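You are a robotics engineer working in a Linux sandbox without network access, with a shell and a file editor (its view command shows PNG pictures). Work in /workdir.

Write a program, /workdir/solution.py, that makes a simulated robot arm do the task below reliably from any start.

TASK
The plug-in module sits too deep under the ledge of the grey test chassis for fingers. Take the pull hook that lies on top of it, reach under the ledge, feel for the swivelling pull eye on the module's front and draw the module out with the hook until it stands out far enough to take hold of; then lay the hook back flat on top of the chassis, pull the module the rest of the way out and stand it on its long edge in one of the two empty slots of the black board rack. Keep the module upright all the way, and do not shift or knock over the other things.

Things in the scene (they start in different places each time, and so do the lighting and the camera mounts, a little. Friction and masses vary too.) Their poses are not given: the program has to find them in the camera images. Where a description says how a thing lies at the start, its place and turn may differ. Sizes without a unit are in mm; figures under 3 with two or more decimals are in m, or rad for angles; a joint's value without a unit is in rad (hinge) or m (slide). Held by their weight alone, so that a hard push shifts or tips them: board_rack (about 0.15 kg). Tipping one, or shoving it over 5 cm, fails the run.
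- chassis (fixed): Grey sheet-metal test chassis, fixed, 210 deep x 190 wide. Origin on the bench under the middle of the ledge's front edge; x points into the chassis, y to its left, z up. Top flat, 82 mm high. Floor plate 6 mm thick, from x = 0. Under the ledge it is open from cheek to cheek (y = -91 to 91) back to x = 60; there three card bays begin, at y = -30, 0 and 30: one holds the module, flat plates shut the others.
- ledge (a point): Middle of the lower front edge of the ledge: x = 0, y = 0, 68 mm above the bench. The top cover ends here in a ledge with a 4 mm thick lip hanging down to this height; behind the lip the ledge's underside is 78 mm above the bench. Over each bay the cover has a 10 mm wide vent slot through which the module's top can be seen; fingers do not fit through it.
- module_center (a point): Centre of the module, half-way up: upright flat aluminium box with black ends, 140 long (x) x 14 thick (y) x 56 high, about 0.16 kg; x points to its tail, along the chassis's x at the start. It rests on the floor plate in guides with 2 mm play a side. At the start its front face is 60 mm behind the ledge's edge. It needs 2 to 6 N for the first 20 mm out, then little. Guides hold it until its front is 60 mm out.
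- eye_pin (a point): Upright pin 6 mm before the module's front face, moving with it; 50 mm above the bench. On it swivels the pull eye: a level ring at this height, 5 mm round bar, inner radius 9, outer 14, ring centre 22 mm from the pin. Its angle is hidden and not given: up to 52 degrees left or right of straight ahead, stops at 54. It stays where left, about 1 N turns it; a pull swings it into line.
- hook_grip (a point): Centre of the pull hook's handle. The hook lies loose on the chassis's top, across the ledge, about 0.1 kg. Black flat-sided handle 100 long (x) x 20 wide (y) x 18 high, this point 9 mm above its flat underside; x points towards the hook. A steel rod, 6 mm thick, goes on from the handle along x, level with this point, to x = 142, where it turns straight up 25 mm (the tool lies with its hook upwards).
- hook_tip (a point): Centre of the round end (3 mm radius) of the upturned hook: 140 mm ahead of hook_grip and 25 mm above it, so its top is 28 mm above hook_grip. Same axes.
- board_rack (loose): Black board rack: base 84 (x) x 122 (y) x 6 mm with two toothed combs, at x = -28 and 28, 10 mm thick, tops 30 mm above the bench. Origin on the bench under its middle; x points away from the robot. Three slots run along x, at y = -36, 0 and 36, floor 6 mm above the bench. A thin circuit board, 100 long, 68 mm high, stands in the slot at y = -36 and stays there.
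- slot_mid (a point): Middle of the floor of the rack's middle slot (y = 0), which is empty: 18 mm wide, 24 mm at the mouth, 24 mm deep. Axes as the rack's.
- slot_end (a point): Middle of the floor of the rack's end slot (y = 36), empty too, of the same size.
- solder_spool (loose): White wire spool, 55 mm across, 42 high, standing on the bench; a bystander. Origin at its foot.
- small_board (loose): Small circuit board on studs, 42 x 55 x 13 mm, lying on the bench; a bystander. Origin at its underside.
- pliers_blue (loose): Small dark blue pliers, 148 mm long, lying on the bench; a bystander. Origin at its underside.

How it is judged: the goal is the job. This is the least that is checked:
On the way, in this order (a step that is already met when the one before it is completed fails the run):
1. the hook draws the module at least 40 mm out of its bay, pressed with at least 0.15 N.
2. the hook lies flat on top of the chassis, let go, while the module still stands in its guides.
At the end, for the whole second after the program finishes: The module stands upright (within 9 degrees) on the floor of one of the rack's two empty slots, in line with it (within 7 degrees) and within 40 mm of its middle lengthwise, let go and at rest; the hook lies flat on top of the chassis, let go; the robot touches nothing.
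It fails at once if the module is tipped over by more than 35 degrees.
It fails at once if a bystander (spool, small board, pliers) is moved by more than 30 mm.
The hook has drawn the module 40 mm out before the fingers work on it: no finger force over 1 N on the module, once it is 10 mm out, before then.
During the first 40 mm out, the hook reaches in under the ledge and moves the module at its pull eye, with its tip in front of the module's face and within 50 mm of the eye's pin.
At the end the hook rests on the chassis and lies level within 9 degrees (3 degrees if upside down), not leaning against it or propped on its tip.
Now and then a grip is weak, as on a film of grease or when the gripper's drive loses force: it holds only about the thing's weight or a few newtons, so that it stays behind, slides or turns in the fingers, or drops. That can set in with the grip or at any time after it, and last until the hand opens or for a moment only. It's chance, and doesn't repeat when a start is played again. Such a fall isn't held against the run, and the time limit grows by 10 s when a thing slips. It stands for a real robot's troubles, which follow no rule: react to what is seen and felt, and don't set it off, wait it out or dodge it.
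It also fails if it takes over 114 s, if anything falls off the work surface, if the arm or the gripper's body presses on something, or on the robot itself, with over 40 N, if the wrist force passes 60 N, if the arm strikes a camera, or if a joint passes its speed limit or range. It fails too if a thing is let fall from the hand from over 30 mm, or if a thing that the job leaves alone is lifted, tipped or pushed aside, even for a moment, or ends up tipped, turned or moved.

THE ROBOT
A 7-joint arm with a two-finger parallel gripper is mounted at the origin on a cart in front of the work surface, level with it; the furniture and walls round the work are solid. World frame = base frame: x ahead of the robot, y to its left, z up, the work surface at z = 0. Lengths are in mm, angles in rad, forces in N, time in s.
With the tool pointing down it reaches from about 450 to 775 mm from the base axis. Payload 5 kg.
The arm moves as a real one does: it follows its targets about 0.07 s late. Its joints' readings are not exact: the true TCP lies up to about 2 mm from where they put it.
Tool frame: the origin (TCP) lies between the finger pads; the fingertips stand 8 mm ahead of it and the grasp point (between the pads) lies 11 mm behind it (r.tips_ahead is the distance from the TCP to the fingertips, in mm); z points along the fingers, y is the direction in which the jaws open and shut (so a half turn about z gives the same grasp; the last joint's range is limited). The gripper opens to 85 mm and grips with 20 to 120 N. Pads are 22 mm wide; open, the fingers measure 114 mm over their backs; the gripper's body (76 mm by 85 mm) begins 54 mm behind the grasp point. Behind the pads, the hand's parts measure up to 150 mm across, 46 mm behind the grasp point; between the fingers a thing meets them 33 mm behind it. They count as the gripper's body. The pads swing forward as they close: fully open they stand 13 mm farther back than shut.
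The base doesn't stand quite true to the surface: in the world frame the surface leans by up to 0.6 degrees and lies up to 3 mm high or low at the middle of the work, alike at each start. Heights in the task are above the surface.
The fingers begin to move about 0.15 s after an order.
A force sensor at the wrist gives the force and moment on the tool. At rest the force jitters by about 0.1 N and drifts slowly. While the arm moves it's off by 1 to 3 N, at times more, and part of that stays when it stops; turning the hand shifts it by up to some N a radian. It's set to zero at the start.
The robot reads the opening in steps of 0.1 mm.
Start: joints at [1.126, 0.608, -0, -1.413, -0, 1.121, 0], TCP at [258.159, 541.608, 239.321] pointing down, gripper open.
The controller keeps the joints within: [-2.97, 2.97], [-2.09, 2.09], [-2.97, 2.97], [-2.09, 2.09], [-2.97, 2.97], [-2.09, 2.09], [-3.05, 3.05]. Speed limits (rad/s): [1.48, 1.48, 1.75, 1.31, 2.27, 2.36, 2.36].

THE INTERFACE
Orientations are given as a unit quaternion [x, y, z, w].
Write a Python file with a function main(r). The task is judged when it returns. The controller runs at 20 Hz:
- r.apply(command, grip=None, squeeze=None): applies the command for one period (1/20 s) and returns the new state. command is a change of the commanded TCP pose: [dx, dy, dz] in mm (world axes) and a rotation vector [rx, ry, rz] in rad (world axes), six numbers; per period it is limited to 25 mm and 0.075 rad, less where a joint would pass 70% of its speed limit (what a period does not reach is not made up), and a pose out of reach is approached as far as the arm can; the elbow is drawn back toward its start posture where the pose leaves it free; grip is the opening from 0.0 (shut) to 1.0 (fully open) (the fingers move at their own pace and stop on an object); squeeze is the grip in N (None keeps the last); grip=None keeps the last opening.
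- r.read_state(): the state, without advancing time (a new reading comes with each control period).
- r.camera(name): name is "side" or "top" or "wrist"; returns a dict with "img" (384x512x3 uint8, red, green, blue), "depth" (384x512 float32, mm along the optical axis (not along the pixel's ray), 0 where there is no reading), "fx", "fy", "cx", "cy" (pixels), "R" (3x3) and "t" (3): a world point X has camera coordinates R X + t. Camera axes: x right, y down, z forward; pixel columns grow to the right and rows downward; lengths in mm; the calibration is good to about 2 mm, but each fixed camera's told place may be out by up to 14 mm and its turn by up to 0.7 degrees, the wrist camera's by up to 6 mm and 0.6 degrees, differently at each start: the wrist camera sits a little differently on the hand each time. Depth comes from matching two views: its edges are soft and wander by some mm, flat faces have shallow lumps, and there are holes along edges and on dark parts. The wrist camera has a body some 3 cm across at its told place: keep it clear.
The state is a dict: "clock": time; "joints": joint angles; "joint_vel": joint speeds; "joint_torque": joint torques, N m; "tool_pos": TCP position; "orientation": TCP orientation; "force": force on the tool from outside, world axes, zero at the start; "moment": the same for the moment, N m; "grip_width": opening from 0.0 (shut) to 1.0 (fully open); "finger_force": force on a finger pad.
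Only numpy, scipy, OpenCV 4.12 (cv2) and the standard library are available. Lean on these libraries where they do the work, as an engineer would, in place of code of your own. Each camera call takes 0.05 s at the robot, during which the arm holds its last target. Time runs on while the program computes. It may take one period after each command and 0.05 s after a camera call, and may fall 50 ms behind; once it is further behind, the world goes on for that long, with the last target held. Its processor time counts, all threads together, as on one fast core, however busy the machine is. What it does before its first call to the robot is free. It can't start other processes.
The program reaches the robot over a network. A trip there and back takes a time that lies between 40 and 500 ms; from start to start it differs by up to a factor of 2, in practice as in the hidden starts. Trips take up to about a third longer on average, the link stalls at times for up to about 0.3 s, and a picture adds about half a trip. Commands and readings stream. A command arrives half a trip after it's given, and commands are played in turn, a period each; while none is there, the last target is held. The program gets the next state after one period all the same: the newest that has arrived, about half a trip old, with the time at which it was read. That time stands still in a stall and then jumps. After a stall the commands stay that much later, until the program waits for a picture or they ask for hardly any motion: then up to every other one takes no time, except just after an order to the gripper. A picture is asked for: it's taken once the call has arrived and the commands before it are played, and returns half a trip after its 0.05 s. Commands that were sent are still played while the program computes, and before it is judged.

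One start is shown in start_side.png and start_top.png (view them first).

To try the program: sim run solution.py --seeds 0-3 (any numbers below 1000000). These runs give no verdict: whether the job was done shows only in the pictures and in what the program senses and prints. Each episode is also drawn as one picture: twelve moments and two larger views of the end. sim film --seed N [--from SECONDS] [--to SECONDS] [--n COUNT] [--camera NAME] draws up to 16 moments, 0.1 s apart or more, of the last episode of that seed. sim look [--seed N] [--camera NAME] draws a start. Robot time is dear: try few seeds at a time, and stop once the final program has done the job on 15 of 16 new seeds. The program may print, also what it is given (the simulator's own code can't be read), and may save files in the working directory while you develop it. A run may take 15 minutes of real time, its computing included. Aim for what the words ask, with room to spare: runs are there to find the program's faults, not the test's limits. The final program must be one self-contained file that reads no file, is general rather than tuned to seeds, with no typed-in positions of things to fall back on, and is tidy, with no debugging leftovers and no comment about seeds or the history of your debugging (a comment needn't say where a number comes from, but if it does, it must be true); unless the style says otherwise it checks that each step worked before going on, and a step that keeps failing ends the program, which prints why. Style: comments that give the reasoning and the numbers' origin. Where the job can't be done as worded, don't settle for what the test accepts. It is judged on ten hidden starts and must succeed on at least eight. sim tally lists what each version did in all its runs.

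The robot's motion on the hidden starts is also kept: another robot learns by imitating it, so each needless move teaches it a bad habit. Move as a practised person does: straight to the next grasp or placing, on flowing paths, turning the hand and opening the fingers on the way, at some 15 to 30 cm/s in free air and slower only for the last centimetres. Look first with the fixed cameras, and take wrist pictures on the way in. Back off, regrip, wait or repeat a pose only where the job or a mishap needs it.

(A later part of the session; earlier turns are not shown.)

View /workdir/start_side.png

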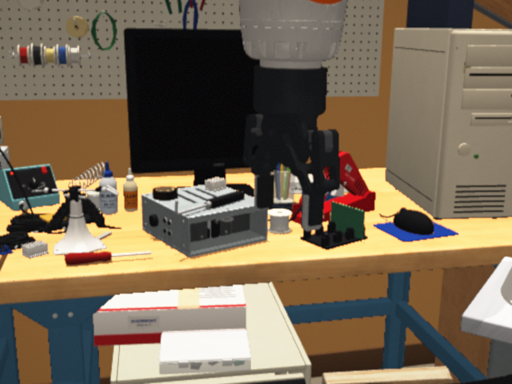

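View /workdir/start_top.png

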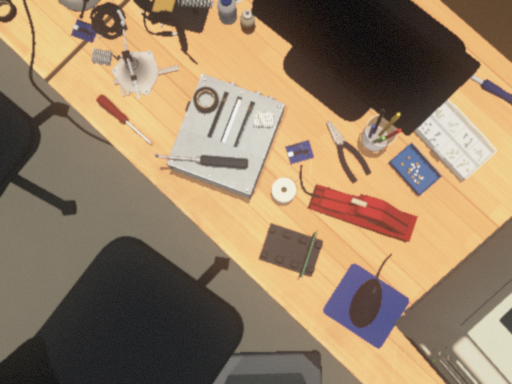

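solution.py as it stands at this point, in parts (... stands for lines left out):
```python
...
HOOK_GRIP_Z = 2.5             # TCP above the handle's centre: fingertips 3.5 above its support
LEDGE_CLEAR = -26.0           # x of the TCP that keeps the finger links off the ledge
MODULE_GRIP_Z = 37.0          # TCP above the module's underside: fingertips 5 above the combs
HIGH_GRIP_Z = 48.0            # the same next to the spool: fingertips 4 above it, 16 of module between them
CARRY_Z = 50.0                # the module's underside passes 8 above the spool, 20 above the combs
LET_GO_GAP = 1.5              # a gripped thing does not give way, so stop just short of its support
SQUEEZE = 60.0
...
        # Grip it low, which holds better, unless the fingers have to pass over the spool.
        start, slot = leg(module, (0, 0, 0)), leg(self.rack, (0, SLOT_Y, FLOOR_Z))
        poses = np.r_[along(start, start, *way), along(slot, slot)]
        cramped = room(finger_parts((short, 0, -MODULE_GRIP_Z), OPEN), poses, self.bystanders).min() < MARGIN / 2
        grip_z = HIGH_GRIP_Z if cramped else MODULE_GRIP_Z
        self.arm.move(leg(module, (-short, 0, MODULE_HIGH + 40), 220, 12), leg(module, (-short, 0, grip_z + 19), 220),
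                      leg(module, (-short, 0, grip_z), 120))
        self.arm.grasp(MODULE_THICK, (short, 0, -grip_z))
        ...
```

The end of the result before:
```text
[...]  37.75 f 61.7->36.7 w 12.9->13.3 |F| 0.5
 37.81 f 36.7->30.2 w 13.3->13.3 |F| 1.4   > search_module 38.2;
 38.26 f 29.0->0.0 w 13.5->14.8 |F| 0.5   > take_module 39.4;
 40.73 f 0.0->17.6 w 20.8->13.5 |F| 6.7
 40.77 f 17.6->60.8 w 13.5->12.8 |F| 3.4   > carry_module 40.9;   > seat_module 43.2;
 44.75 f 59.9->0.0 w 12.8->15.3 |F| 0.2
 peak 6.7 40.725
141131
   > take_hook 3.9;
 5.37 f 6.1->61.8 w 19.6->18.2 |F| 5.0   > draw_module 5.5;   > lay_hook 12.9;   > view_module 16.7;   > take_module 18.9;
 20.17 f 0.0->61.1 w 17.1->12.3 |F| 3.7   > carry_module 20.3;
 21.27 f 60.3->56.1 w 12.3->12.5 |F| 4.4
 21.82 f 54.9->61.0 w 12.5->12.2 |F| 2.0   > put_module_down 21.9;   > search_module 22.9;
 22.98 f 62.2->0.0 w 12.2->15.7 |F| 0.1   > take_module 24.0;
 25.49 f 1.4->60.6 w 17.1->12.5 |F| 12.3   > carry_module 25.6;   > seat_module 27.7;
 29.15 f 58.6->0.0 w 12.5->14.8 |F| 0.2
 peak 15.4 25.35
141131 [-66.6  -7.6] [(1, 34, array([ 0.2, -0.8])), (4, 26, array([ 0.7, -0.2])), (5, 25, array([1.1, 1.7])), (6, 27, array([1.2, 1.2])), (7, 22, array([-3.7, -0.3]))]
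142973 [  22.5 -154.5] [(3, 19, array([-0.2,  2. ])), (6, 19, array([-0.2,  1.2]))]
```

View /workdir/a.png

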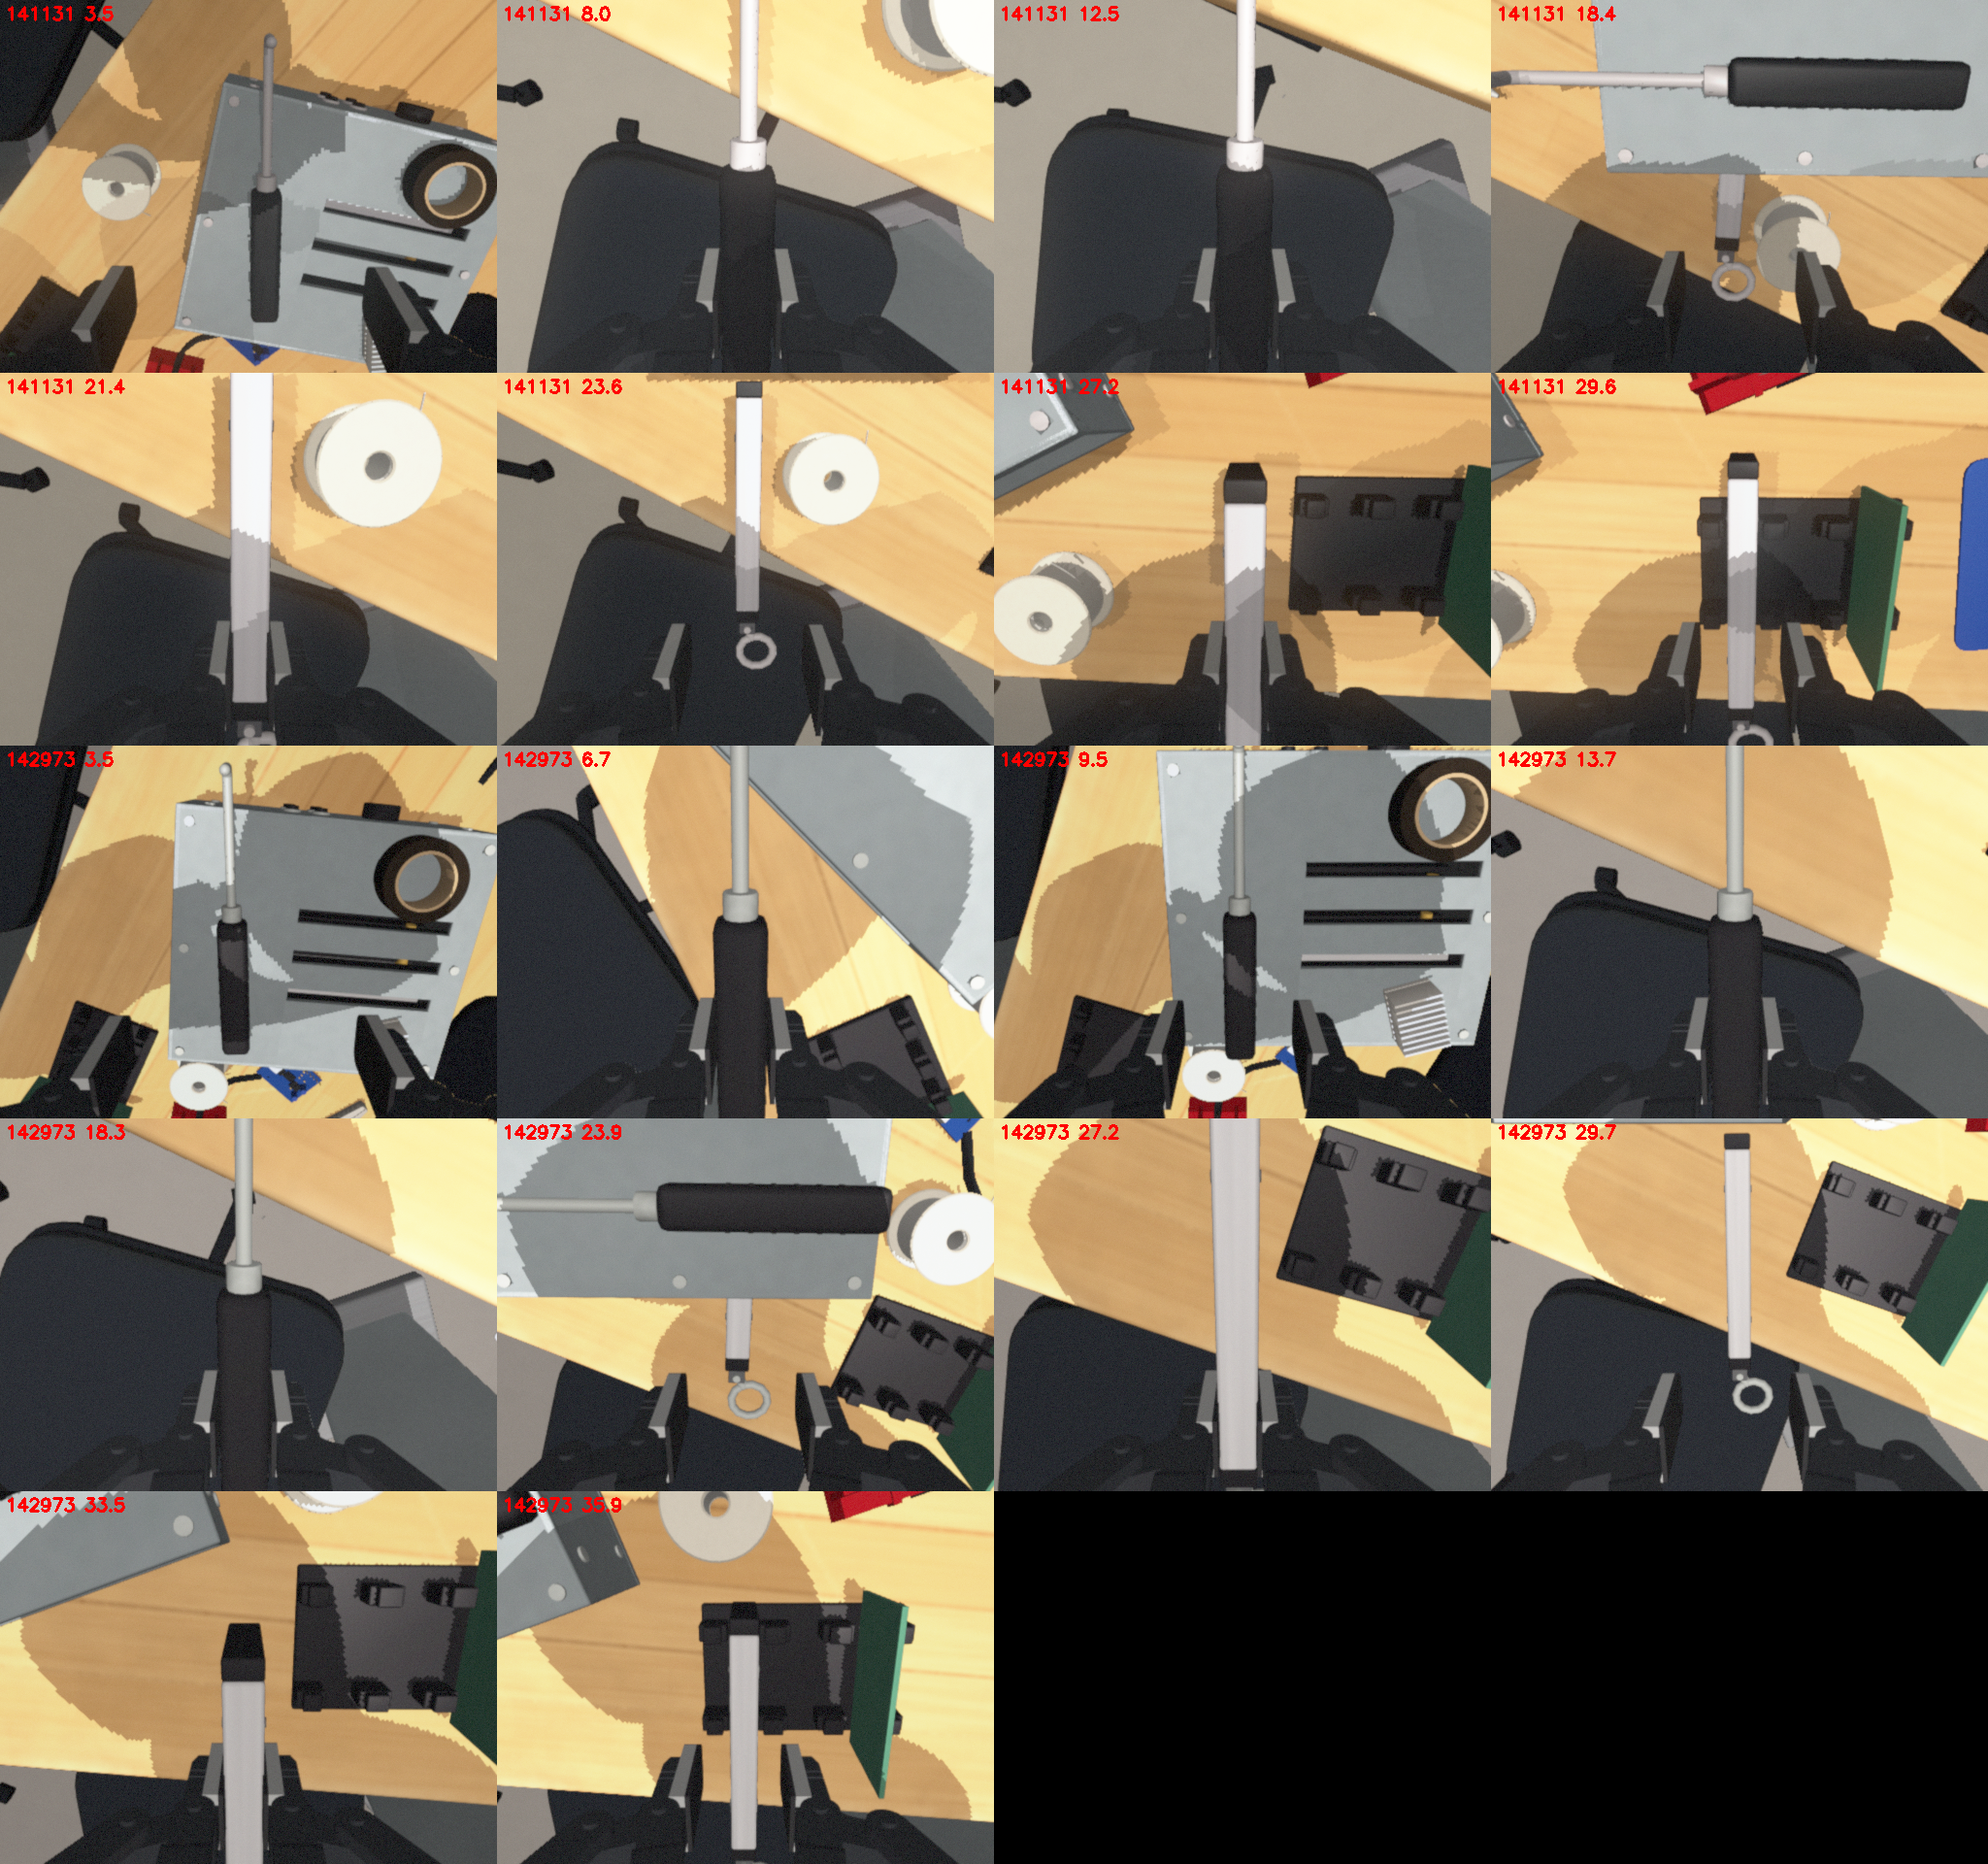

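```bash
cd /workdir && python3 - <<'E'
s=open('solution.py').read()
def rep(a,b,n=1):
    global s
    assert s.count(a)==n,(a,s.count(a)); s=s.replace(a,b)
def span(a,b,new):
    global s
    i=s.index(a); j=s.index(b,i); s=s[:i]+new+s[j:]
span("HIGH_GRIP_Z = 48.0","CARRY_Z = 50.0","HIGH_GRIPS_Z = (48.0, 53.0)   # fingertips 3 or more above the spool, from the floor plate and from the bench\n")
span("        cramped = room(","        self.arm.move(leg(module, (-short",'''        for grip_z in (MODULE_GRIP_Z, *HIGH_GRIPS_Z):
            if room(finger_parts((short, 0, -grip_z), OPEN), poses, self.bystanders).min() > MARGIN / 2:
                break
''')
open('solution.py','w').write(s)
E
awk 'length>120{print FILENAME": "FNR": "length}' solution.py; sed -n '1,70p;215,400p' solution.py
```

```bash
cd /workdir && sed -n '400,470p;615,700p;790,1130p' solution.py
```

```text
solution.py: 449: 123
solution.py: 667: 130
"""Draw the plug-in module out of the chassis with the pull hook and stand it in the rack.

The top camera finds the chassis, the hook and the rack roughly; wrist pictures taken on
the way in place them to about a millimetre.  The arm is stiff (about 20 N/mm, measured by
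touching the lid) and readings come some 0.3 s late, so no force guard could stop a fast
collision in time: clearances come from the pictures, and touch is used where the pictures
cannot help, at the pull eye under the ledge.  The spool and the rack can stand close before
the ledge, so all low moves are planned around what the top camera saw on the bench.

Lengths are in mm, angles in rad, forces in N, moments in N m.  Sizes of things are those
of the task description unless a comment says otherwise.
"""
from collections import namedtuple

import cv2
import numpy as np
from scipy.optimize import least_squares
from scipy.spatial.transform import Rotation

# Chassis (x into it from the ledge's edge), module and rack.
LID_DEEP, LID_WIDE, LID_Z = 210.0, 190.0, 82.0
FLOOR_Z = 6.0                 # the chassis's floor plate and the rack's slot floor alike
BAYS = (-30.0, 0.0, 30.0)
FACE_HOME = 60.0              # x of the module's front face at the start
FACE_OUT = -52.0              # drawn out: 8 short of where the guides let go
PIVOT_X = 74.0                # the middle of what is then still in the bay
FACE_ENOUGH = -38.0           # from here on the pads find 23 mm of module beside the ledge
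MODULE_LONG, MODULE_THICK, MODULE_HIGH = 140.0, 14.0, 56.0
CLEAR_X = -84.0               # x of the module's middle with its tail 14 clear of the chassis
SPOOL_RADIUS, SPOOL_HIGH = 27.5, 42.0
SLOT_Y = 36.0                 # the end slot: farthest from the board that stays in the rack

# Hook (origin at the handle's centre).
HANDLE_LONG, HANDLE_WIDE, HANDLE_HIGH = 100.0, 20.0, 18.0
TIP_X, TIP_TOP = 140.0, 28.0
BESIDE = 40.0                 # from the bay's middle; the eye reaches 31 to either side
TIP_LEAD = 34.0               # a pulling tip runs this far before the face: pin 6, ring 22, play 6

# Heights of the hook's top.  The eye's bar fills 47.5 to 52.5.
TOP_LYING = HANDLE_HIGH / 2 + TIP_TOP
TOP_UNDER = 42.0              # 5.5 below the eye, rod 5 above the floor plate
TOP_SWEEP = 55.0              # the straight part of the upright meets the bar
TOP_HOOKED = 61.0             # 8.5 through the eye, 7 below the ledge's lip
TOP_TRAVEL = 143.0            # the handle's underside passes 24 above the lid

# Grips.
HOOK_GRIP_X = 3.0             # its balance point (from the wrist moment), where a slip cannot swing it
HOOK_GRIP_Z = 2.5             # TCP above the handle's centre: fingertips 3.5 above its support
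LEDGE_CLEAR = -26.0           # x of the TCP that keeps the finger links off the ledge
MODULE_GRIP_Z = 37.0          # TCP above the module's underside: fingertips 5 above the combs
HIGH_GRIPS_Z = (48.0, 53.0)   # fingertips 3 or more above the spool, from the floor plate and from the bench
CARRY_Z = 50.0                # the module's underside passes 8 above the spool, 20 above the combs
LET_GO_GAP = 1.5              # a gripped thing does not give way, so stop just short of its support
SQUEEZE = 60.0
FULL_OPEN, OPEN, AJAR = 85.0, 44.0, 32.0

# Motion.
DT = 0.05
FAST = 260.0                  # mm/s; keeps the joints under the controller's 70 % limit
ACCEL = 700.0                 # mm/s^2
YAW_ARM = 190.0               # 1 rad of turn counts as this much path: 1.4 rad/s at FAST
NEAREST = 418.0               # from the base axis; the elbow's range ends at about 410
FARTHEST = 775.0
MARGIN = 8.0                  # room wanted beside a thing; half of it will do above one
TRIES = 5


class Failure(Exception):
    """The job cannot go on."""

        raise Failure(f"cannot find the {name}")
    return min(candidates, key=lambda c: c[0])[1]


# ---------------------------------------------------------------------------- edge fitting

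def find_edges(picture, image, edges, reach, least_step, spacing):
    """Look up to reach pixels across each model edge for the steepest fall of the image.

    An edge is (start, end, outward direction).  Returns the model points, the pixels found
    for them and the edge's normal in the image at each.
    """
    offsets = np.arange(-reach - 1, reach + 1.01, 0.5)
    found = []
    for start, end, outward in np.array(edges, float):
        points = np.linspace(start, end, max(3, int(np.linalg.norm(end - start) / spacing)))
        pixels = picture.project(points)
        along = pixels[-1] - pixels[0]
        normal = np.array([along[1], -along[0]]) / np.linalg.norm(along)
        normal *= np.sign(normal @ (picture.project(start + outward) - pixels[0]))
        profile = sample_pixels(image, pixels[:, None] + offsets[:, None] * normal)
        fall = profile[:, :-4] - profile[:, 4:]
        good = np.isfinite(fall).all(1)
        fall = np.nan_to_num(fall)
        peak, step = fall.argmax(1), fall.max(1)
        good &= (peak > 0) & (peak < fall.shape[1] - 1) & (step > least_step)
        # The centroid of the peak's upper half places the edge to a fraction of a pixel.
        weight = np.clip(fall - step[:, None] / 2, 0, None)
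        weight *= np.abs(np.arange(fall.shape[1]) - peak[:, None]) <= 4
        shift = weight @ offsets[2:-2] / (weight.sum(1) + 1e-9)
        found.append(np.c_[points, pixels + shift[:, None] * normal, np.tile(normal, (len(points), 1))][good])
    found = np.concatenate(found)
    return found[:, :3], found[:, 3:5], found[:, 5:]


def best_shift(picture, image, edges, shifts, apart, count):
    """Of the shifts, the one that gives the edges the greatest fall of the image, taken at count points each."""
    points = np.concatenate([np.linspace(start, end, count) for start, end, _ in edges]) + shifts[:, None]
    outward = apart * np.repeat([edge[2] for edge in edges], count, axis=0)
    fall = picture.sample(image, points - outward) - picture.sample(image, points + outward)
    return shifts[np.nansum(fall, axis=1).argmax()]


def box_outline(eye, xs, ys, height):
    """Edges (near, far, right, left) of a box's silhouette as seen from eye.

    Where the camera sees a side face, the silhouette is that face's lower edge.
    """
    edges = []
    for x, out in zip(xs, (-1, 1)):
        z = 0 if out * (eye[0] - x) > 0 else height
        edges.append(((x, ys[0] + 5, z), (x, ys[1] - 5, z), (out, 0, 0)))
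    for y, out in zip(ys, (-1, 1)):
        z = 0 if out * (eye[1] - y) > 0 else height
        edges.append(((xs[0] + 5, y, z), (xs[1] - 5, y, z), (0, out, 0)))
    return edges


def fit_outline(picture, image, frame, edges, reach, least_step, z_doubt=1e-3):
    """Move the frame until its edges lie on the image's; also returns how many points agree."""
    points, pixels, normals = find_edges(picture.in_frame(frame.R, frame.p), image, edges, reach, least_step, 3.0)

    def moved(q):
        return frame.child((q[0], q[1], q[2] * z_doubt), q[3] / 100)

    def misfit(q):
        across = ((picture.project(moved(q).world(points)) - pixels) * normals).sum(1)
        return np.r_[across, q * (0.02, 0.02, 1, 0.02)]

    fit = least_squares(misfit, np.zeros(4), loss="soft_l1" if reach > 4 else "cauchy", f_scale=0.7)
    return moved(fit.x), int((np.abs(fit.fun[:-4]) < 1.5).sum())


def lid_outline(eye):
    """In touch tests the chassis's outline came out 0.5 inside the nominal one."""
    return box_outline(eye, (0.5, LID_DEEP - 0.5), (0.5 - LID_WIDE / 2, LID_WIDE / 2 - 0.5), LID_Z)


def spool_outline(eye):
    """Twelve tangents to the spool's silhouette as seen from eye."""
    edges = []
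    for angle in np.arange(12) * np.pi / 6:
        out, along = Frame((0, 0, 0), angle).R.T[:2]
        middle = SPOOL_RADIUS * out + (0, 0, 0 if out @ eye > SPOOL_RADIUS else SPOOL_HIGH)
        edges.append((middle - 3 * along, middle + 3 * along, out))
    return edges


def locate_rack(picture, guess, reaches):
    """The rack's frame, from the three edges of its base that the board does not hide."""
    # By ratio the step from wood to black far exceeds that of any shadow's edge.  Colour
    # would not do: glare from the bench tints the rack orange.
    darkness, rack = -np.log(picture.brightness() + 30), guess
    for reach in reaches:
        near, far, _, left = box_outline(rack.local(picture.eye), (-42, 42), (-30, 61), FLOOR_Z)
        rack, agreeing = fit_outline(picture, darkness, rack, (near, far, left), reach, 0.25)
    if agreeing < 35:
        raise Failure("the rack's outline does not fit the picture")
    return rack


# ---------------------------------------------------------------------------- top camera

def survey(top):
    """Rough frames of the chassis, the hook and the rack, and the bystanders as obstacles.

    The camera's told pose is out by up to 14 mm, so heights are taken from the bench as it
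    sees it, and the frames are later shifted together onto the wrist camera's chassis.
    """
    cloud, bright, grey = top.cloud(), top.brightness(), top.greyness()
    sparse = cloud[::4, ::4].reshape(-1, 3)
    bench = fit_plane(sparse[np.abs(sparse[:, 2]) < 35], (12, 6, 4, 3))
    height = height_over(bench, cloud)

    def bench_under(pixels):
        return np.nanmedian(at_pixels(cloud[..., 2], pixels) - at_pixels(height, pixels))

    lids = []
    for pixels in blobs(np.abs(height - LID_Z - 5) < 28, 11, gap=7):
        box, length, width = bounding_box(top.on_plane(pixels, bench_under(pixels) + LID_Z))
        lids.append((abs(length - LID_DEEP) + abs(width - LID_WIDE), (box, pixels)))
    box, lid_pixels = best(lids, 35, "chassis")
    chassis = facing_away(box).child((-LID_DEEP / 2, 0, -LID_Z))
    chassis, _ = fit_outline(top, grey, chassis, lid_outline(chassis.local(top.eye)), 4, 0.08)

    # The handle is the one dark patch on the lid that is wider than the vents and the tape roll's wall.
    on_lid = np.zeros(bright.shape, np.uint8)
    on_lid[lid_pixels[:, 1], lid_pixels[:, 0]] = 1
    on_lid = cv2.dilate(on_lid, np.ones((9, 9), np.uint8)) > 0
    handles = []
    for dark in darker_than(bright, np.median(bright[on_lid])):
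        for pixels in blobs(on_lid & dark, 7, gap=1):
            box, length, width = bounding_box(top.on_plane(pixels, chassis.p[2] + LID_Z + HANDLE_HIGH))
            handles.append((abs(length - HANDLE_LONG) + 2 * abs(width - HANDLE_WIDE), box))
    handle = best(handles, 50, "hook")

    def rod_contrast(hook):
        across = top.sample(bright, hook.world(grid(np.arange(60, 130, 2), np.arange(-12, 13), 0))).mean(1)
        return np.abs(across[5:-5] - (across[:-10] + across[10:]) / 2).max()

    hook = max((handle.child((0, 0, -HANDLE_HIGH / 2), turn) for turn in (0, np.pi)), key=rod_contrast)

    # The rack is the low, dark plate within reach that has a green board in one end slot.
    red, green, blue = top.img.astype(np.float32).transpose(2, 0, 1)
    greenness = green - np.maximum(red, blue)
    board, low = greenness > 3, ~(height > 80) & ~(height < -25)
    racks = []
    for dark in darker_than(bright, np.median(bright[np.abs(height) < 3])):
        for pixels in blobs((dark | board) & low, 7, gap=5):
            if at_pixels(board, pixels).sum() < 15:
                continue
            box, length, width = bounding_box(top.on_plane(pixels, bench_under(pixels) + FLOOR_Z))
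            greenest = pixels[np.argsort(at_pixels(greenness, pixels))[-15:]]
            board_at = np.median(box.local(top.on_plane(greenest, box.p[2] + 40))[:, 0])
            if np.hypot(*box.p[:2]) < FARTHEST:
                racks.append((abs(length - 122) + abs(width - 84) + abs(abs(board_at) - SLOT_Y),
                              box.child((0, 0, -FLOOR_Z), np.sign(board_at) * np.pi / 2)))
    rack = locate_rack(top, best(racks, 55, "rack"), (6, 3))

    # Whatever else stands within 350 of the ledge is a bystander.  The small board and the pliers
    # are too low for the depth, but blue.  Depth smears edges, so leave out 12 around known things.
    other = ((height > 8) | (height > -6) & (grey > 0.08)) & (np.linalg.norm(cloud - chassis.p, axis=-1) < 350)
    for thing, middle, half_size in ((chassis, LID_DEEP / 2, (LID_DEEP / 2, LID_WIDE / 2)),
                                     (rack, 0, (42, 61)), (hook, TIP_X - 30, (35, 10))):
        other[other] = (np.abs(thing.local(cloud[other])[:, :2] - (middle, 0)) - half_size > 12).any(1)
    bystanders = [np.empty((0, 4))]
    for pixels in blobs(other, 3):
        pixels = pixels[at_pixels(other, pixels)]
        heights = at_pixels(height, pixels)
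        tall = np.percentile(heights, 75)
        box, length, width = bounding_box(top.on_plane(pixels, bench_under(pixels) + tall))
        if abs(tall - SPOOL_HIGH) < 8 and 40 < width and length < 85:
            # The spool can leave mere millimetres, so place it by its colour edge.
            spool = box.child((0, 0, -tall))
            for reach in (6, 3):
                spool, agreeing = fit_outline(top, grey, spool, spool_outline(spool.local(top.eye)), reach, 0.06)
            if agreeing >= 24:
                bystanders.append([(*spool.p[:2], chassis.p[2] + SPOOL_HIGH, SPOOL_RADIUS)])
                continue
        points = np.c_[at_pixels(cloud, pixels)[:, :2], chassis.p[2] + np.maximum(heights + 3, 13), 0 * heights]
        bystanders.append(points[(pixels % 2 == 0).all(1)])
    return chassis, hook, rack, np.concatenate(bystanders)


# ---------------------------------------------------------------------------- wrist camera
```

```text

def mount_error(picture):
    """How far the wrist camera sits from its told place, from a picture in the tool frame.

    Each fully open pad shows a light strip on its side face.  The strips' width and spacing
    were measured in wrist pictures, their tips' z by comparing pictures with touches on the lid.
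    """
    side_x, inner, outer, tip_z = 11.0, 44.35, 49.45, -9.0
    edges = []
    for s in (-1, 1):
        edges += [((side_x, s * inner, tip_z - 2), (side_x, s * inner, tip_z - 30), (0, -s, 0)),
                  ((side_x, s * outer, tip_z - 9), (side_x, s * outer, tip_z - 30), (0, s, 0)),
                  ((side_x, s * (inner + 1), tip_z), (side_x, s * (outer - 1.5), tip_z), (0, 0, 2))]
    grey = picture.img.astype(np.float32).mean(2)

    # Try every shift within 8 mm for the best contrast across the edges, then refine.
    shifts = np.stack(np.meshgrid(*[np.arange(-8.0, 9)] * 3), -1).reshape(-1, 3)
    error = np.r_[-picture.R @ best_shift(picture, grey, edges, shifts, 1.3, 5), 0, 0, 0]
    expected = np.array([4, 4, 4, 0.005, 0.005, 0.005])       # within the told 6 mm and 0.6 degrees
    for reach in (4, 2.5):
        points, pixels, normals = find_edges(picture.remounted(error), grey, edges, reach, 25, 0.7)

        def misfit(e):
            return np.r_[2 * ((picture.remounted(e).project(points) - pixels) * normals).sum(1), e / expected]

        error = least_squares(misfit, error, loss="soft_l1", x_scale=expected).x
    if len(points) < 80:
        raise Failure("cannot see the finger pads in the wrist picture")
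    return error


def locate_chassis(picture, guess):
    """The chassis's frame and, for each bay, the share of its vent in which the module shows."""
    cloud = picture.in_frame(guess.R, guess.p).cloud()
    sparse = cloud[::2, ::3].reshape(-1, 3)
    sparse = sparse[(np.abs(sparse - (LID_DEEP / 2, 0, LID_Z)) < (90, 80, 30)).all(1)]
    if len(sparse) < 500:
        raise Failure("the chassis is not where the top camera saw it")
    lid = fit_plane(sparse, (4, 2, 1.2))
    over_lid = height_over(lid, cloud).astype(np.float32)
    chassis = guess.child((0, 0, lid @ (40, 0, 1) - LID_Z))

    # Depth edges are unmistakable but soft, so they only lead to the colour edges.  The
    # lid's apparent size then gives its height better than the depth does (0.3 against 1 mm
    # in the touch tests).
    is_lid = cv2.medianBlur(np.clip(np.nan_to_num(over_lid, nan=-8) / 8 + 1, 0, 1), 5)
    is_lid[cv2.dilate((over_lid > 6).astype(np.uint8), np.ones((7, 7), np.uint8)) > 0] = np.nan
    # The guess can be out by 31: the top camera's 14, and 0.7 degrees from 1.4 m up.
    shifts = grid(np.arange(-45, 46, 3.0), np.arange(-45, 46, 3.0), 0).reshape(-1, 3)
    chassis = chassis.child(best_shift(picture.in_frame(chassis.R, chassis.p), is_lid, lid_outline((1, 0)), shifts, 4, 30))
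    chassis, _ = fit_outline(picture, is_lid, chassis, lid_outline((1, 0)), 12, 0.4)
    outline, grey = lid_outline(chassis.local(picture.eye)), picture.greyness()
    for reach, z_doubt in ((6, 1e-3), (4, 2.0), (3, 2.0)):
        chassis, _ = fit_outline(picture, grey, chassis, outline, reach, 0.08, z_doubt)
    for edges in (outline[:2], outline[2:]):        # front or back place it in x, the sides in y
        if len(find_edges(picture.in_frame(chassis.R, chassis.p), grey, edges, 2, 0.08, 3.0)[0]) < 20:
            raise Failure("the chassis's outline does not fit the wrist picture")

    # Through its vent the module's top shows 20 below the lid; an empty bay is much deeper.
    def share_of_module(y):
        vent = chassis.world(grid(np.arange(90, 160), y + np.arange(-3, 4), LID_Z))
        depth = picture.sample(over_lid, vent)
        return np.mean(np.abs(depth + 19) < 5)

    return chassis, [share_of_module(y) for y in BAYS]


def vent_brightness(top, chassis):
    """Brightness in each vent, as a share of the brightest: the module's top is bare aluminium."""
    bright = top.brightness()
    vents = [top.sample(bright, chassis.world(grid(np.arange(90, 160), y + np.arange(-2, 3), LID_Z - 10))).mean()
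    times = np.r_[0, np.cumsum(2 * ds / (speed[1:] + speed[:-1]))]
    ticks = np.linspace(0, times[-1], int(np.ceil(times[-1] / DT)) + 1)[1:]
    poses = np.stack([np.interp(ticks, times, column) for column in points.T], 1) / scale
    # Steps that the arm cannot take are not made up, so never ask for a pose out of reach.
    poses[:, :2] *= np.maximum(1, NEAREST / np.linalg.norm(poses[:, :2], axis=1))[:, None]
    return poses, numbers[np.searchsorted(times, ticks).clip(max=len(times) - 1)]


# ---------------------------------------------------------------------------- keeping clear
# An obstacle is an upright cylinder (x, y, z of its top, radius).  A part of what moves is a
# box about the working point (x of its middle, half length, half width, z of its underside).

def row(frame, start, end, radius):
    """Obstacles that stand side by side from start to end, both given at the height of their tops."""
    points = frame.world(np.linspace(start, end, int(np.linalg.norm(np.subtract(end, start)) / 6) + 2))
    return np.c_[points, np.full(len(points), radius)]


def rack_obstacles(rack):
    """Its combs, its board and the rim of its base."""
    rows = [row(rack, (-50, -SLOT_Y, 74), (50, -SLOT_Y, 74), 2)]
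    for s in (-1, 1):
        rows += [row(rack, (28 * s, -56, 30), (28 * s, 56, 30), 5),
                 row(rack, (40 * s, -59, FLOOR_Z), (40 * s, 59, FLOOR_Z), 2),
                 row(rack, (-40, 59 * s, FLOOR_Z), (40, 59 * s, FLOOR_Z), 2)]
    return np.concatenate(rows)


def finger_parts(point, opening):
    """The fingers, for a working point at point: 14.5 thick, at their tips 8 (from wrist pictures)."""
    x, _, z = -np.array(point)
    return [(x, 12, opening / 2 + 8, z - 8), (x, 14, opening / 2 + 14.5, z + 2)]


MODULE_PART = (0, MODULE_LONG / 2, MODULE_THICK / 2, 0)
HOOK_PARTS = [(-43, 47, 4, -TIP_TOP - 4), (-TIP_X, HANDLE_LONG / 2, HANDLE_WIDE / 2, -TOP_LYING)]


def along(*legs):
    """Poses (x, y, z, yaw) every 6 mm or so from the end of the first leg to the end of the last."""
    corners = np.array([[*l.p, l.yaw] for l in legs])
    return np.concatenate([np.linspace(a, b, int(np.linalg.norm(b - a) / 6) + 2) for a, b in zip(corners, corners[1:])])


def room(parts, poses, obstacles):
    """The least room between the parts and the obstacles at each pose, up to MARGIN; negative if they overlap."""
    flat = poses.reshape(-1, 4)
    least = np.full(len(flat), MARGIN)
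    cos, sin = np.cos(flat[:, 3:]), np.sin(flat[:, 3:])
    for middle, half_length, half_width, underside in parts:
        centres = flat[:, :3] + np.c_[middle * cos, middle * sin, np.full(len(flat), underside)]
        reach = np.hypot(half_length, half_width) + MARGIN + obstacles[:, 3:]
        near = obstacles[(np.abs(obstacles[:, :2] - obstacles[:, :2].clip(centres.min(0)[:2], centres.max(0)[:2])) < reach).all(1)
                         & (obstacles[:, 2] > centres[:, 2].min() - MARGIN / 2)]
        dx, dy, dz = (near[:, :3] - centres[:, None]).transpose(2, 0, 1)
        x, y = np.abs(cos * dx + sin * dy) - half_length, np.abs(cos * dy - sin * dx) - half_width
        beside = np.hypot(x.clip(min=0), y.clip(min=0)) + np.maximum(x, y).clip(max=0) - near[:, 3]
        least = np.minimum(least, np.maximum(beside, -2 * dz).min(1, initial=MARGIN))
    return least.reshape(poses.shape[:-1])


def crowding(parts, poses, obstacles):
    """A cost for each pose: nothing where there is MARGIN of room, and growing fast below that."""
    return (MARGIN - room(parts, poses, obstacles)) ** 2


def steer(parts, start, legs, obstacles):
    """Swing the hand about the working point just enough to keep clear; returns the cost and the legs.

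    One swing is chosen for each leg's end, by dynamic programming.
    """
    swings = np.linspace(-0.6, 0.6, 25)
    number = np.arange(len(swings))
    cost, choices = np.where(np.isclose(swings, 0), 0, np.inf), []
    for before, after in zip([start, *legs], legs):
        poses = along(before, after)
        crowded = crowding(parts, poses[:, None] + np.outer(swings, (0, 0, 0, 1)), obstacles)
        passed = np.rint(np.linspace(number[:, None], number[None], len(poses))).astype(int)      # pose, from, to
        total = cost[:, None] + crowded[np.arange(len(poses))[:, None, None], passed].sum(0)
        total += 10 * swings ** 2 + 400 / len(poses) * (swings[:, None] - swings) ** 2
        cost, choices = total.min(0), [total.argmin(0), *choices]
    chosen, steered = cost.argmin(), []
    for l, choice in zip(legs[::-1], choices):
        steered.insert(0, l._replace(yaw=l.yaw + swings[chosen]))
        chosen = choice[chosen]
    return cost.min(), steered
        self.grip_width, self.grip_force = self.width(), self.state["finger_force"]

    def lost(self):
        return self.width() < self.thing_width - 5

    def weak(self):
        return self.state["finger_force"] < 0.6 * SQUEEZE

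    def faltered(self):
        """Whether the readings show a slip, however brief.

        In recorded runs a sound grip kept its opening, and its force to about 1 N; each
        slip left the opening 0.3 mm or the force 4 N off.
        """
        return abs(self.width() - self.grip_width) > 0.25 or abs(self.state["finger_force"] - self.grip_force) > 3


# ---------------------------------------------------------------------------- the job

class Job:
    def __init__(self, robot):
        self.arm = Arm(robot)
        self.chassis = self.rack = self.bay = None
        self.bystanders = None      # as obstacles, with the chassis's cheeks
        self.lane = None            # the line, through PIVOT_X in the bay, along which the module leaves
        self.bearing = None         # how far it moves to the left of that, once out of the guides
        self.rack_side = None       # sign of the rack's y seen from the chassis
        self.rack_gap = None        # |y| of its nearest corner
        self.hook = None            # where the hook lies, if that is known
        self.rest = None            # where it is laid back
        self.module = None          # the middle of the module's underside, if that is known
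        self.face = FACE_HOME       # the module's face is at this x or deeper in
        self.pulling = False        # the hook is up in the eye, or meant to be
        self.hang = 0.0             # how much lower the held thing reaches for being tilted

    def run(self):
        self.find_things()
        for work, name in ((self.hook_work, "drawing the module with the hook"),
                           (self.module_work, "standing the module in the rack")):
            for _ in range(TRIES):
                try:
                    work()
                    break
                except Mishap as mishap:
                    print(f"mishap while {name}: {mishap}")
            else:
                raise Failure(f"{name} went wrong {TRIES} times")

    def find_things(self):
        top = Picture(self.arm.robot.camera("top"))
        self.arm.calibrate_camera()
        rough, hook, rack, bystanders = survey(top)
        self.arm.move(self.hook_viewpoint(Frame([*hook.p[:2], LID_Z + HANDLE_HIGH / 2], hook.yaw)))
        picture, _ = self.arm.look()
        self.arm.open(OPEN)
        self.chassis, in_vents = locate_chassis(picture, rough)
        self.bay = BAYS[np.argmax(in_vents + vent_brightness(top, rough))]
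        self.rack = self.chassis.child((*rough.local(rack.p)[:2], 0), rack.yaw - rough.yaw)
        bystanders[:, :3] = self.chassis.world(rough.local(bystanders[:, :3]))
        cheeks = [row(self.chassis, (2, y, LID_Z - 6), (FACE_HOME, y, LID_Z - 6), 2) for y in (-93, 93)]
        self.bystanders = np.concatenate([bystanders, *cheeks])
        self.rack_side = np.sign(rough.local(rack.p)[1])
        self.rack_gap = np.abs(rough.local(rack.world(grid((-42, 42), (-61, 61), 0)))[..., 1]).min()
        self.hook = locate_hook(picture, self.chassis)
        # The hook goes back across the ledge as it lay, behind the hand that takes the
        # module (38 past LEDGE_CLEAR) and with its handle in that hand's picture.
        side = np.sign(wrap(hook.yaw - rough.yaw))
        self.rest = self.chassis.child((45, self.bay / 2 - 30 * side, LID_Z + HANDLE_HIGH / 2), side * np.pi / 2)
        self.choose_lane()

    def obstacles(self):
        return np.concatenate([self.bystanders, rack_obstacles(self.rack)])

    def choose_lane(self):
        """Plan the module's way out: straight and then toward the rack, unless something stands there.

        With 28 of it left in the bay, the guides' play lets it lie 0.14 rad askew; half of
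        that is used at most, which is worth 9 at the place where the spool can stand.
        """
        obstacles, plans = self.obstacles(), []
        for skew in (0, 0.025, -0.025, 0.05, -0.05, 0.07, -0.07):
            self.lane = self.chassis.child((PIVOT_X, self.bay, 0), skew)
            for toward_rack in (35, 20, 5, -10, -25):
                self.bearing = toward_rack * self.rack_side
                gaps = room([MODULE_PART], along(self.on_lane(MODULE_LONG / 2, FLOOR_Z), *self.way_out()), obstacles)
                plans.append((np.sum((MARGIN - gaps) ** 2), gaps.min(), self.lane, self.bearing))
            if min(plan[0] for plan in plans) == 0:
                break
        _, gap, self.lane, self.bearing = min(plans, key=lambda plan: plan[0])
        if gap < 0:
            raise Failure(f"something on the bench stands {-gap:.0f} mm into the module's only way out, "
                          "and the job is to shift nothing")

    def on_lane(self, x, z, speed=FAST, blend=0.0, left=0.0):
        """The leg to the lane's point at the chassis's x, with the hand pointing along it."""
        return leg(self.lane, (x - PIVOT_X, left, z), speed, blend)

    def lane_y(self, x):
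        return self.chassis.local(self.on_lane(x, 0).p)[1]

    def way_out(self, x=0.0, z=FLOOR_Z):
        """Legs for the module from x: straight until its tail is 15 out of the bay, then sideways, then up.

        The lip leaves no room to lift before the tail is out.
        """
        return [self.on_lane(min(x, FACE_HOME - 15 - MODULE_LONG / 2), z + 0.7, 130, 8),
                self.on_lane(CLEAR_X, z + 1.2, 160, 6, self.bearing),
                self.on_lane(CLEAR_X - 3, CARRY_Z, 180, 15, 1.3 * self.bearing)]

    def to(self, x, y, z, speed=FAST, blend=0.0, turn=0.0):
        """The leg to a place given in the chassis's frame, with the hand pointing into it."""
        return leg(self.chassis.child((x, y, z), turn), (0, 0, 0), speed, blend)

    def where(self, measured=False):
        """The working point in the chassis's frame."""
        return self.chassis.local(self.arm.frame(measured).p)

    def here(self):
        """The leg that ends where the arm is."""
        return Leg(self.arm.frame().p, self.arm.pose[3], FAST, 0.0)

    def turn(self):
        return wrap(self.arm.pose[3] - self.chassis.yaw)

    def vertically(self, z, speed=200.0, blend=20.0):
        """The leg straight up or down to z above the bench."""
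        return self.to(*self.where()[:2], z, speed, blend, self.turn())

    def rise(self, z):
        """Legs that bring the working point up to z, if it is lower."""
        return [self.vertically(z)] if self.where()[2] < z else []

    # ------------------------------------------------------------------------ hook
    # While the hook is held, the working point is the top of its tip.

    def hook_work(self):
        """Get the module standing out and the hook lying on the lid, whichever is still to do."""
        if self.hook is None and not self.arm.holding:
            self.search_hook()
        if not self.module_stands_out():
            if not self.arm.holding:
                self.take_hook()
            self.draw_module()
            self.lay_hook(*self.unhook())
        elif not self.hook_on_lid():
            self.take_hook()
            self.lay_hook(self.lift())
        self.view_module()
        if not self.hook_on_lid():
            raise Mishap("the hook does not lie on the lid")
        if not self.module_stands_out():
            raise Mishap("the module does not stand out far enough")

    def hook_on_lid(self):
        return self.hook is not None and self.chassis.local(self.hook.p)[2] > LID_Z

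    def module_stands_out(self):
        return self.module is not None and self.chassis.local(self.module.p)[0] - MODULE_LONG / 2 < FACE_ENOUGH

    @staticmethod
    def hook_viewpoint(hook):
        """From here the wrist camera sees the whole hook, and most of the lid around it."""
        return leg(hook, (45, 0, 112))

    def take_hook(self):
        # Hold the handle forward of its balance point only if the pull would else end out of reach.
        for grip_x in np.arange(HOOK_GRIP_X, 38, 2):
            hand = self.chassis.world((FACE_OUT - TIP_LEAD - TIP_X + grip_x, self.bay, 0))
            if np.hypot(*hand[:2]) > NEAREST + 3:
                break
        hook, self.hook, self.hang, self.pulling = self.hook, None, 0.0, False
        # Stay above the lid until over the handle, should that lie on the bench.
        above = max(30, LID_Z + 25 - self.chassis.local(hook.p)[2])
        self.arm.move(leg(hook, (grip_x, 0, above), 220, 12), leg(hook, (grip_x, 0, 15), 200),
                      leg(hook, (grip_x, 0, HOOK_GRIP_Z), 100))
        self.arm.grasp(HANDLE_WIDE, (TIP_X - grip_x, 0, TIP_TOP - HOOK_GRIP_Z))

    def measure_hook(self, after_falter=False):
        """Take the hook's place in the fingers from a picture; True if it is fit for work.

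        Tip up, the handle's end would touch the bench (5 mm in 190); tip down, the eye could
        slide off.  Sunk by over 7, less than half of the handle is left between the pads.
        """
        seen = hook_in_hand(self.arm.look(after_falter)[1])
        held = seen is not None and not self.arm.lost()
        if held:
            self.arm.point[[0, 2]] = seen[:2]
        if self.pulling:
            self.face = min(self.face, self.where()[0] + TIP_LEAD)
        if not held:
            self.arm.release()
            raise Mishap("the hook left the fingers")
        ahead, up, droop = seen
        self.hang = (TIP_X + HANDLE_LONG / 2) * max(0, -droop)
        sunk = TIP_TOP - HOOK_GRIP_Z - up - ahead * droop
        return not self.arm.weak() and -0.026 < droop < 0.09 and sunk < 7 and ahead < TIP_X + 8

    def check_hook(self, after_falter=False):
        """Put the hook down for a fresh grip unless it is fit, or the module is as good as out."""
        if not self.measure_hook(after_falter) and not (self.pulling and self.face < -10):
            self.put_hook_down()
            raise Mishap("the hook slipped in the fingers")

    def steer_hook(self, *ways):
        """The first way that is clear, else the least crowded one: its number and its steered legs."""
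        parts, obstacles, plans = HOOK_PARTS + finger_parts(self.arm.point, HANDLE_WIDE), self.obstacles(), []
        for number, way in enumerate(ways):
            cost, legs = steer(parts, self.here(), way, obstacles)
            plans.append((cost, number, legs))
            if cost < 1e-6:
                break
        return min(plans)[1:]

    def carry_hook(self, *legs, stop_if=lambda: False):
        """Follow the legs, looking at the hook whenever the grip falters; False if stop_if ended it."""
        while legs:
            legs = self.arm.move(*legs, stop_if=lambda: stop_if() or self.arm.faltered())
            if legs:
                self.check_hook(after_falter=True)
                if stop_if():
                    return False
        return True

    def outside(self):
        """An x for the tip that is clear of both the ledge and the eye, which reaches 42 before the face."""
        return max(min(-28, self.face - 52), FACE_OUT - TIP_LEAD)

    def withdraw(self):
        """Legs that take a low hook out from under the ledge and the eye."""
        x, y, top = self.where()
        if top > LID_Z or abs(y) > LID_WIDE / 2:
            return []
        low = max(TOP_UNDER, self.top_over(0))
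        return [self.vertically(low, 80, 3), self.to(min(x, self.outside()), y, low, 150, 10, self.turn())]

    def lift(self):
        """Legs that take the hook from wherever it is up to travelling height."""
        legs = self.withdraw()
        x, y, _ = self.chassis.local(legs[-1].p) if legs else self.where()
        return legs + [self.to(x, y, TOP_TRAVEL + self.hang, 180, 22, self.turn())]

    def come_in(self, side):
        """Legs to before the ledge: beside the eye, or below it if the module has first to be felt for."""
        x, way = self.outside(), self.withdraw()
        y, top = (self.lane_y(x), TOP_UNDER) if self.face < FACE_HOME else (self.bay + BESIDE * side, TOP_SWEEP)
        if not way or abs(self.turn()) > 0.8:
            way = [*self.lift(), self.to(x, y, TOP_TRAVEL, FAST, 45)]
        return [*way, self.to(x, y, top, 220)]

    def catch_and_pull(self, side):
        """Legs that feel for the eye from that side, hook it and draw the module out."""
        face, end = self.face, FACE_OUT - TIP_LEAD
        # The eye's angle is unknown, so feel across its whole swing with the upright.  The
        # stroke slants outward to push square to the swing, and ends 17 (the eye's radius
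        # and the rod's) from where the eye's centre is at 45 degrees.  The eye is then
        # between 45 and 52 degrees, short of its stop and known to 2 mm, wherever it was.
        sweep = [self.to(face - 15, self.bay + BESIDE * side, TOP_SWEEP, 150, 8),
                 self.to(face - 27, self.bay + 0.5 * side, TOP_SWEEP, 70, 1)]
        # Dip under the bar and come up through the ring, 22 from the pin at 46 degrees.
        eye_x, eye_y = face - 21.3, self.bay - 15.8 * side
        hook_in = [self.to(face - 28, self.bay + 3 * side, TOP_UNDER, 70, 3),
                   self.to(eye_x, eye_y, TOP_UNDER, 70, 3),
                   self.to(eye_x, eye_y, TOP_HOOKED, 50, 4)]
        # Swing the eye into line and pull, slowly until the late readings can tell how it goes.
        pull = [self.to(face - 31, self.bay - 8 * side, TOP_HOOKED, 50, 8),
                self.to(face - 40, self.bay, TOP_HOOKED, 50, 8),
                self.on_lane(max(face - TIP_LEAD - 48, end + 1), TOP_HOOKED, 50, 5),
                self.on_lane(end, TOP_HOOKED, 140)]
        return sweep + hook_in + pull

    def draw_module(self):
        # Given the choice, come in on the rack's side, where the bench is deeper, unless the bay is next to the rack.
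        usual = -self.rack_side if self.bay * self.rack_side > 0 else self.rack_side
        number, legs = self.steer_hook(*(self.come_in(s) + self.catch_and_pull(s) for s in (usual, -usual)))
        side, self.pulling = (usual, -usual)[number], False
        self.carry_hook(*legs[:len(self.come_in(side))])
        self.check_hook()
        way = self.feel_face(side) if self.face < FACE_HOME else []
        face = self.face

        # The module needs 2 N or more for 20 mm, then little.  That fall in drag proves the
        # catch: a missed eye gives no drag, a slipping handle an even one.
        idle, tight, loose = [], [], []

        def no_breakaway():
            self.pulling |= self.where()[2] > TOP_HOOKED - 1
            out = FACE_HOME - TIP_LEAD - self.where(measured=True)[0]
            if not self.pulling:
                idle.append(self.drag())
            elif face > FACE_HOME - 5:
                if 7 < out < 16:
                    tight.append(self.drag())
                elif out > 27 and len(loose) < 3:
                    loose.append(self.drag())
            return len(loose) == 3 and len(tight) > 0 and np.median(tight) - np.median(loose) < 0.45

        if not self.carry_hook(*self.steer_hook(way + self.catch_and_pull(side))[1], stop_if=no_breakaway):
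            if np.median(tight) - np.median(idle) < 0.5:
                self.face = face        # no drag at all, so it has not moved
            raise Mishap("the module was not felt to come loose")
        self.check_hook()
        self.pulling = False

    def drag(self):
        """Force on the hook's tip along the chassis's x, plus an offset.

        The moment is much steadier than the force reading; the sensor sits about 0.16 m
        above the eye (the ratio of the two in recorded pulls).
        """
        return -(self.arm.state["moment"] @ self.chassis.R[:, 1]) / 0.16

    def feel_face(self, side):
        """Find a module that an earlier try may have moved; returns legs to beside it.

        The tip creeps in below the eye until it is felt to push the module (0.5 to 0.8 N in
        recorded runs).  The face is then at the tip, or at home if nothing was felt.  Some 25
        before home a pushed module meets a hard stop, so from there on the creep is slow
        enough for the late readings to end it in time.
        """
        _, (near, *creep) = self.steer_hook([self.on_lane(self.face - 12, TOP_UNDER, 120),
                                             self.on_lane(max(FACE_HOME - 45, self.face - 11), TOP_UNDER, 25),
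                                             self.on_lane(FACE_HOME - 6, TOP_UNDER, 6)])
        self.carry_hook(near)
        self.arm.wait(0.5)
        drags = []
        for _ in range(5):
            self.arm.step()
            drags.append(self.drag())
        free = np.median(drags)

        def touched():
            drags.append(self.drag())
            return free - np.median(drags[-3:]) > 0.25 or self.arm.faltered()

        self.arm.move(*creep, stop_if=touched)
        if self.arm.faltered():
            self.check_hook(after_falter=True)
            raise Mishap("the grip faltered in feeling for the module")
        pushed_to = self.where()[0] + 3
        self.face = pushed_to if pushed_to < FACE_HOME - 3.5 else FACE_HOME
        return [self.to(self.face - 15, self.bay, TOP_UNDER, 100, 5),
```

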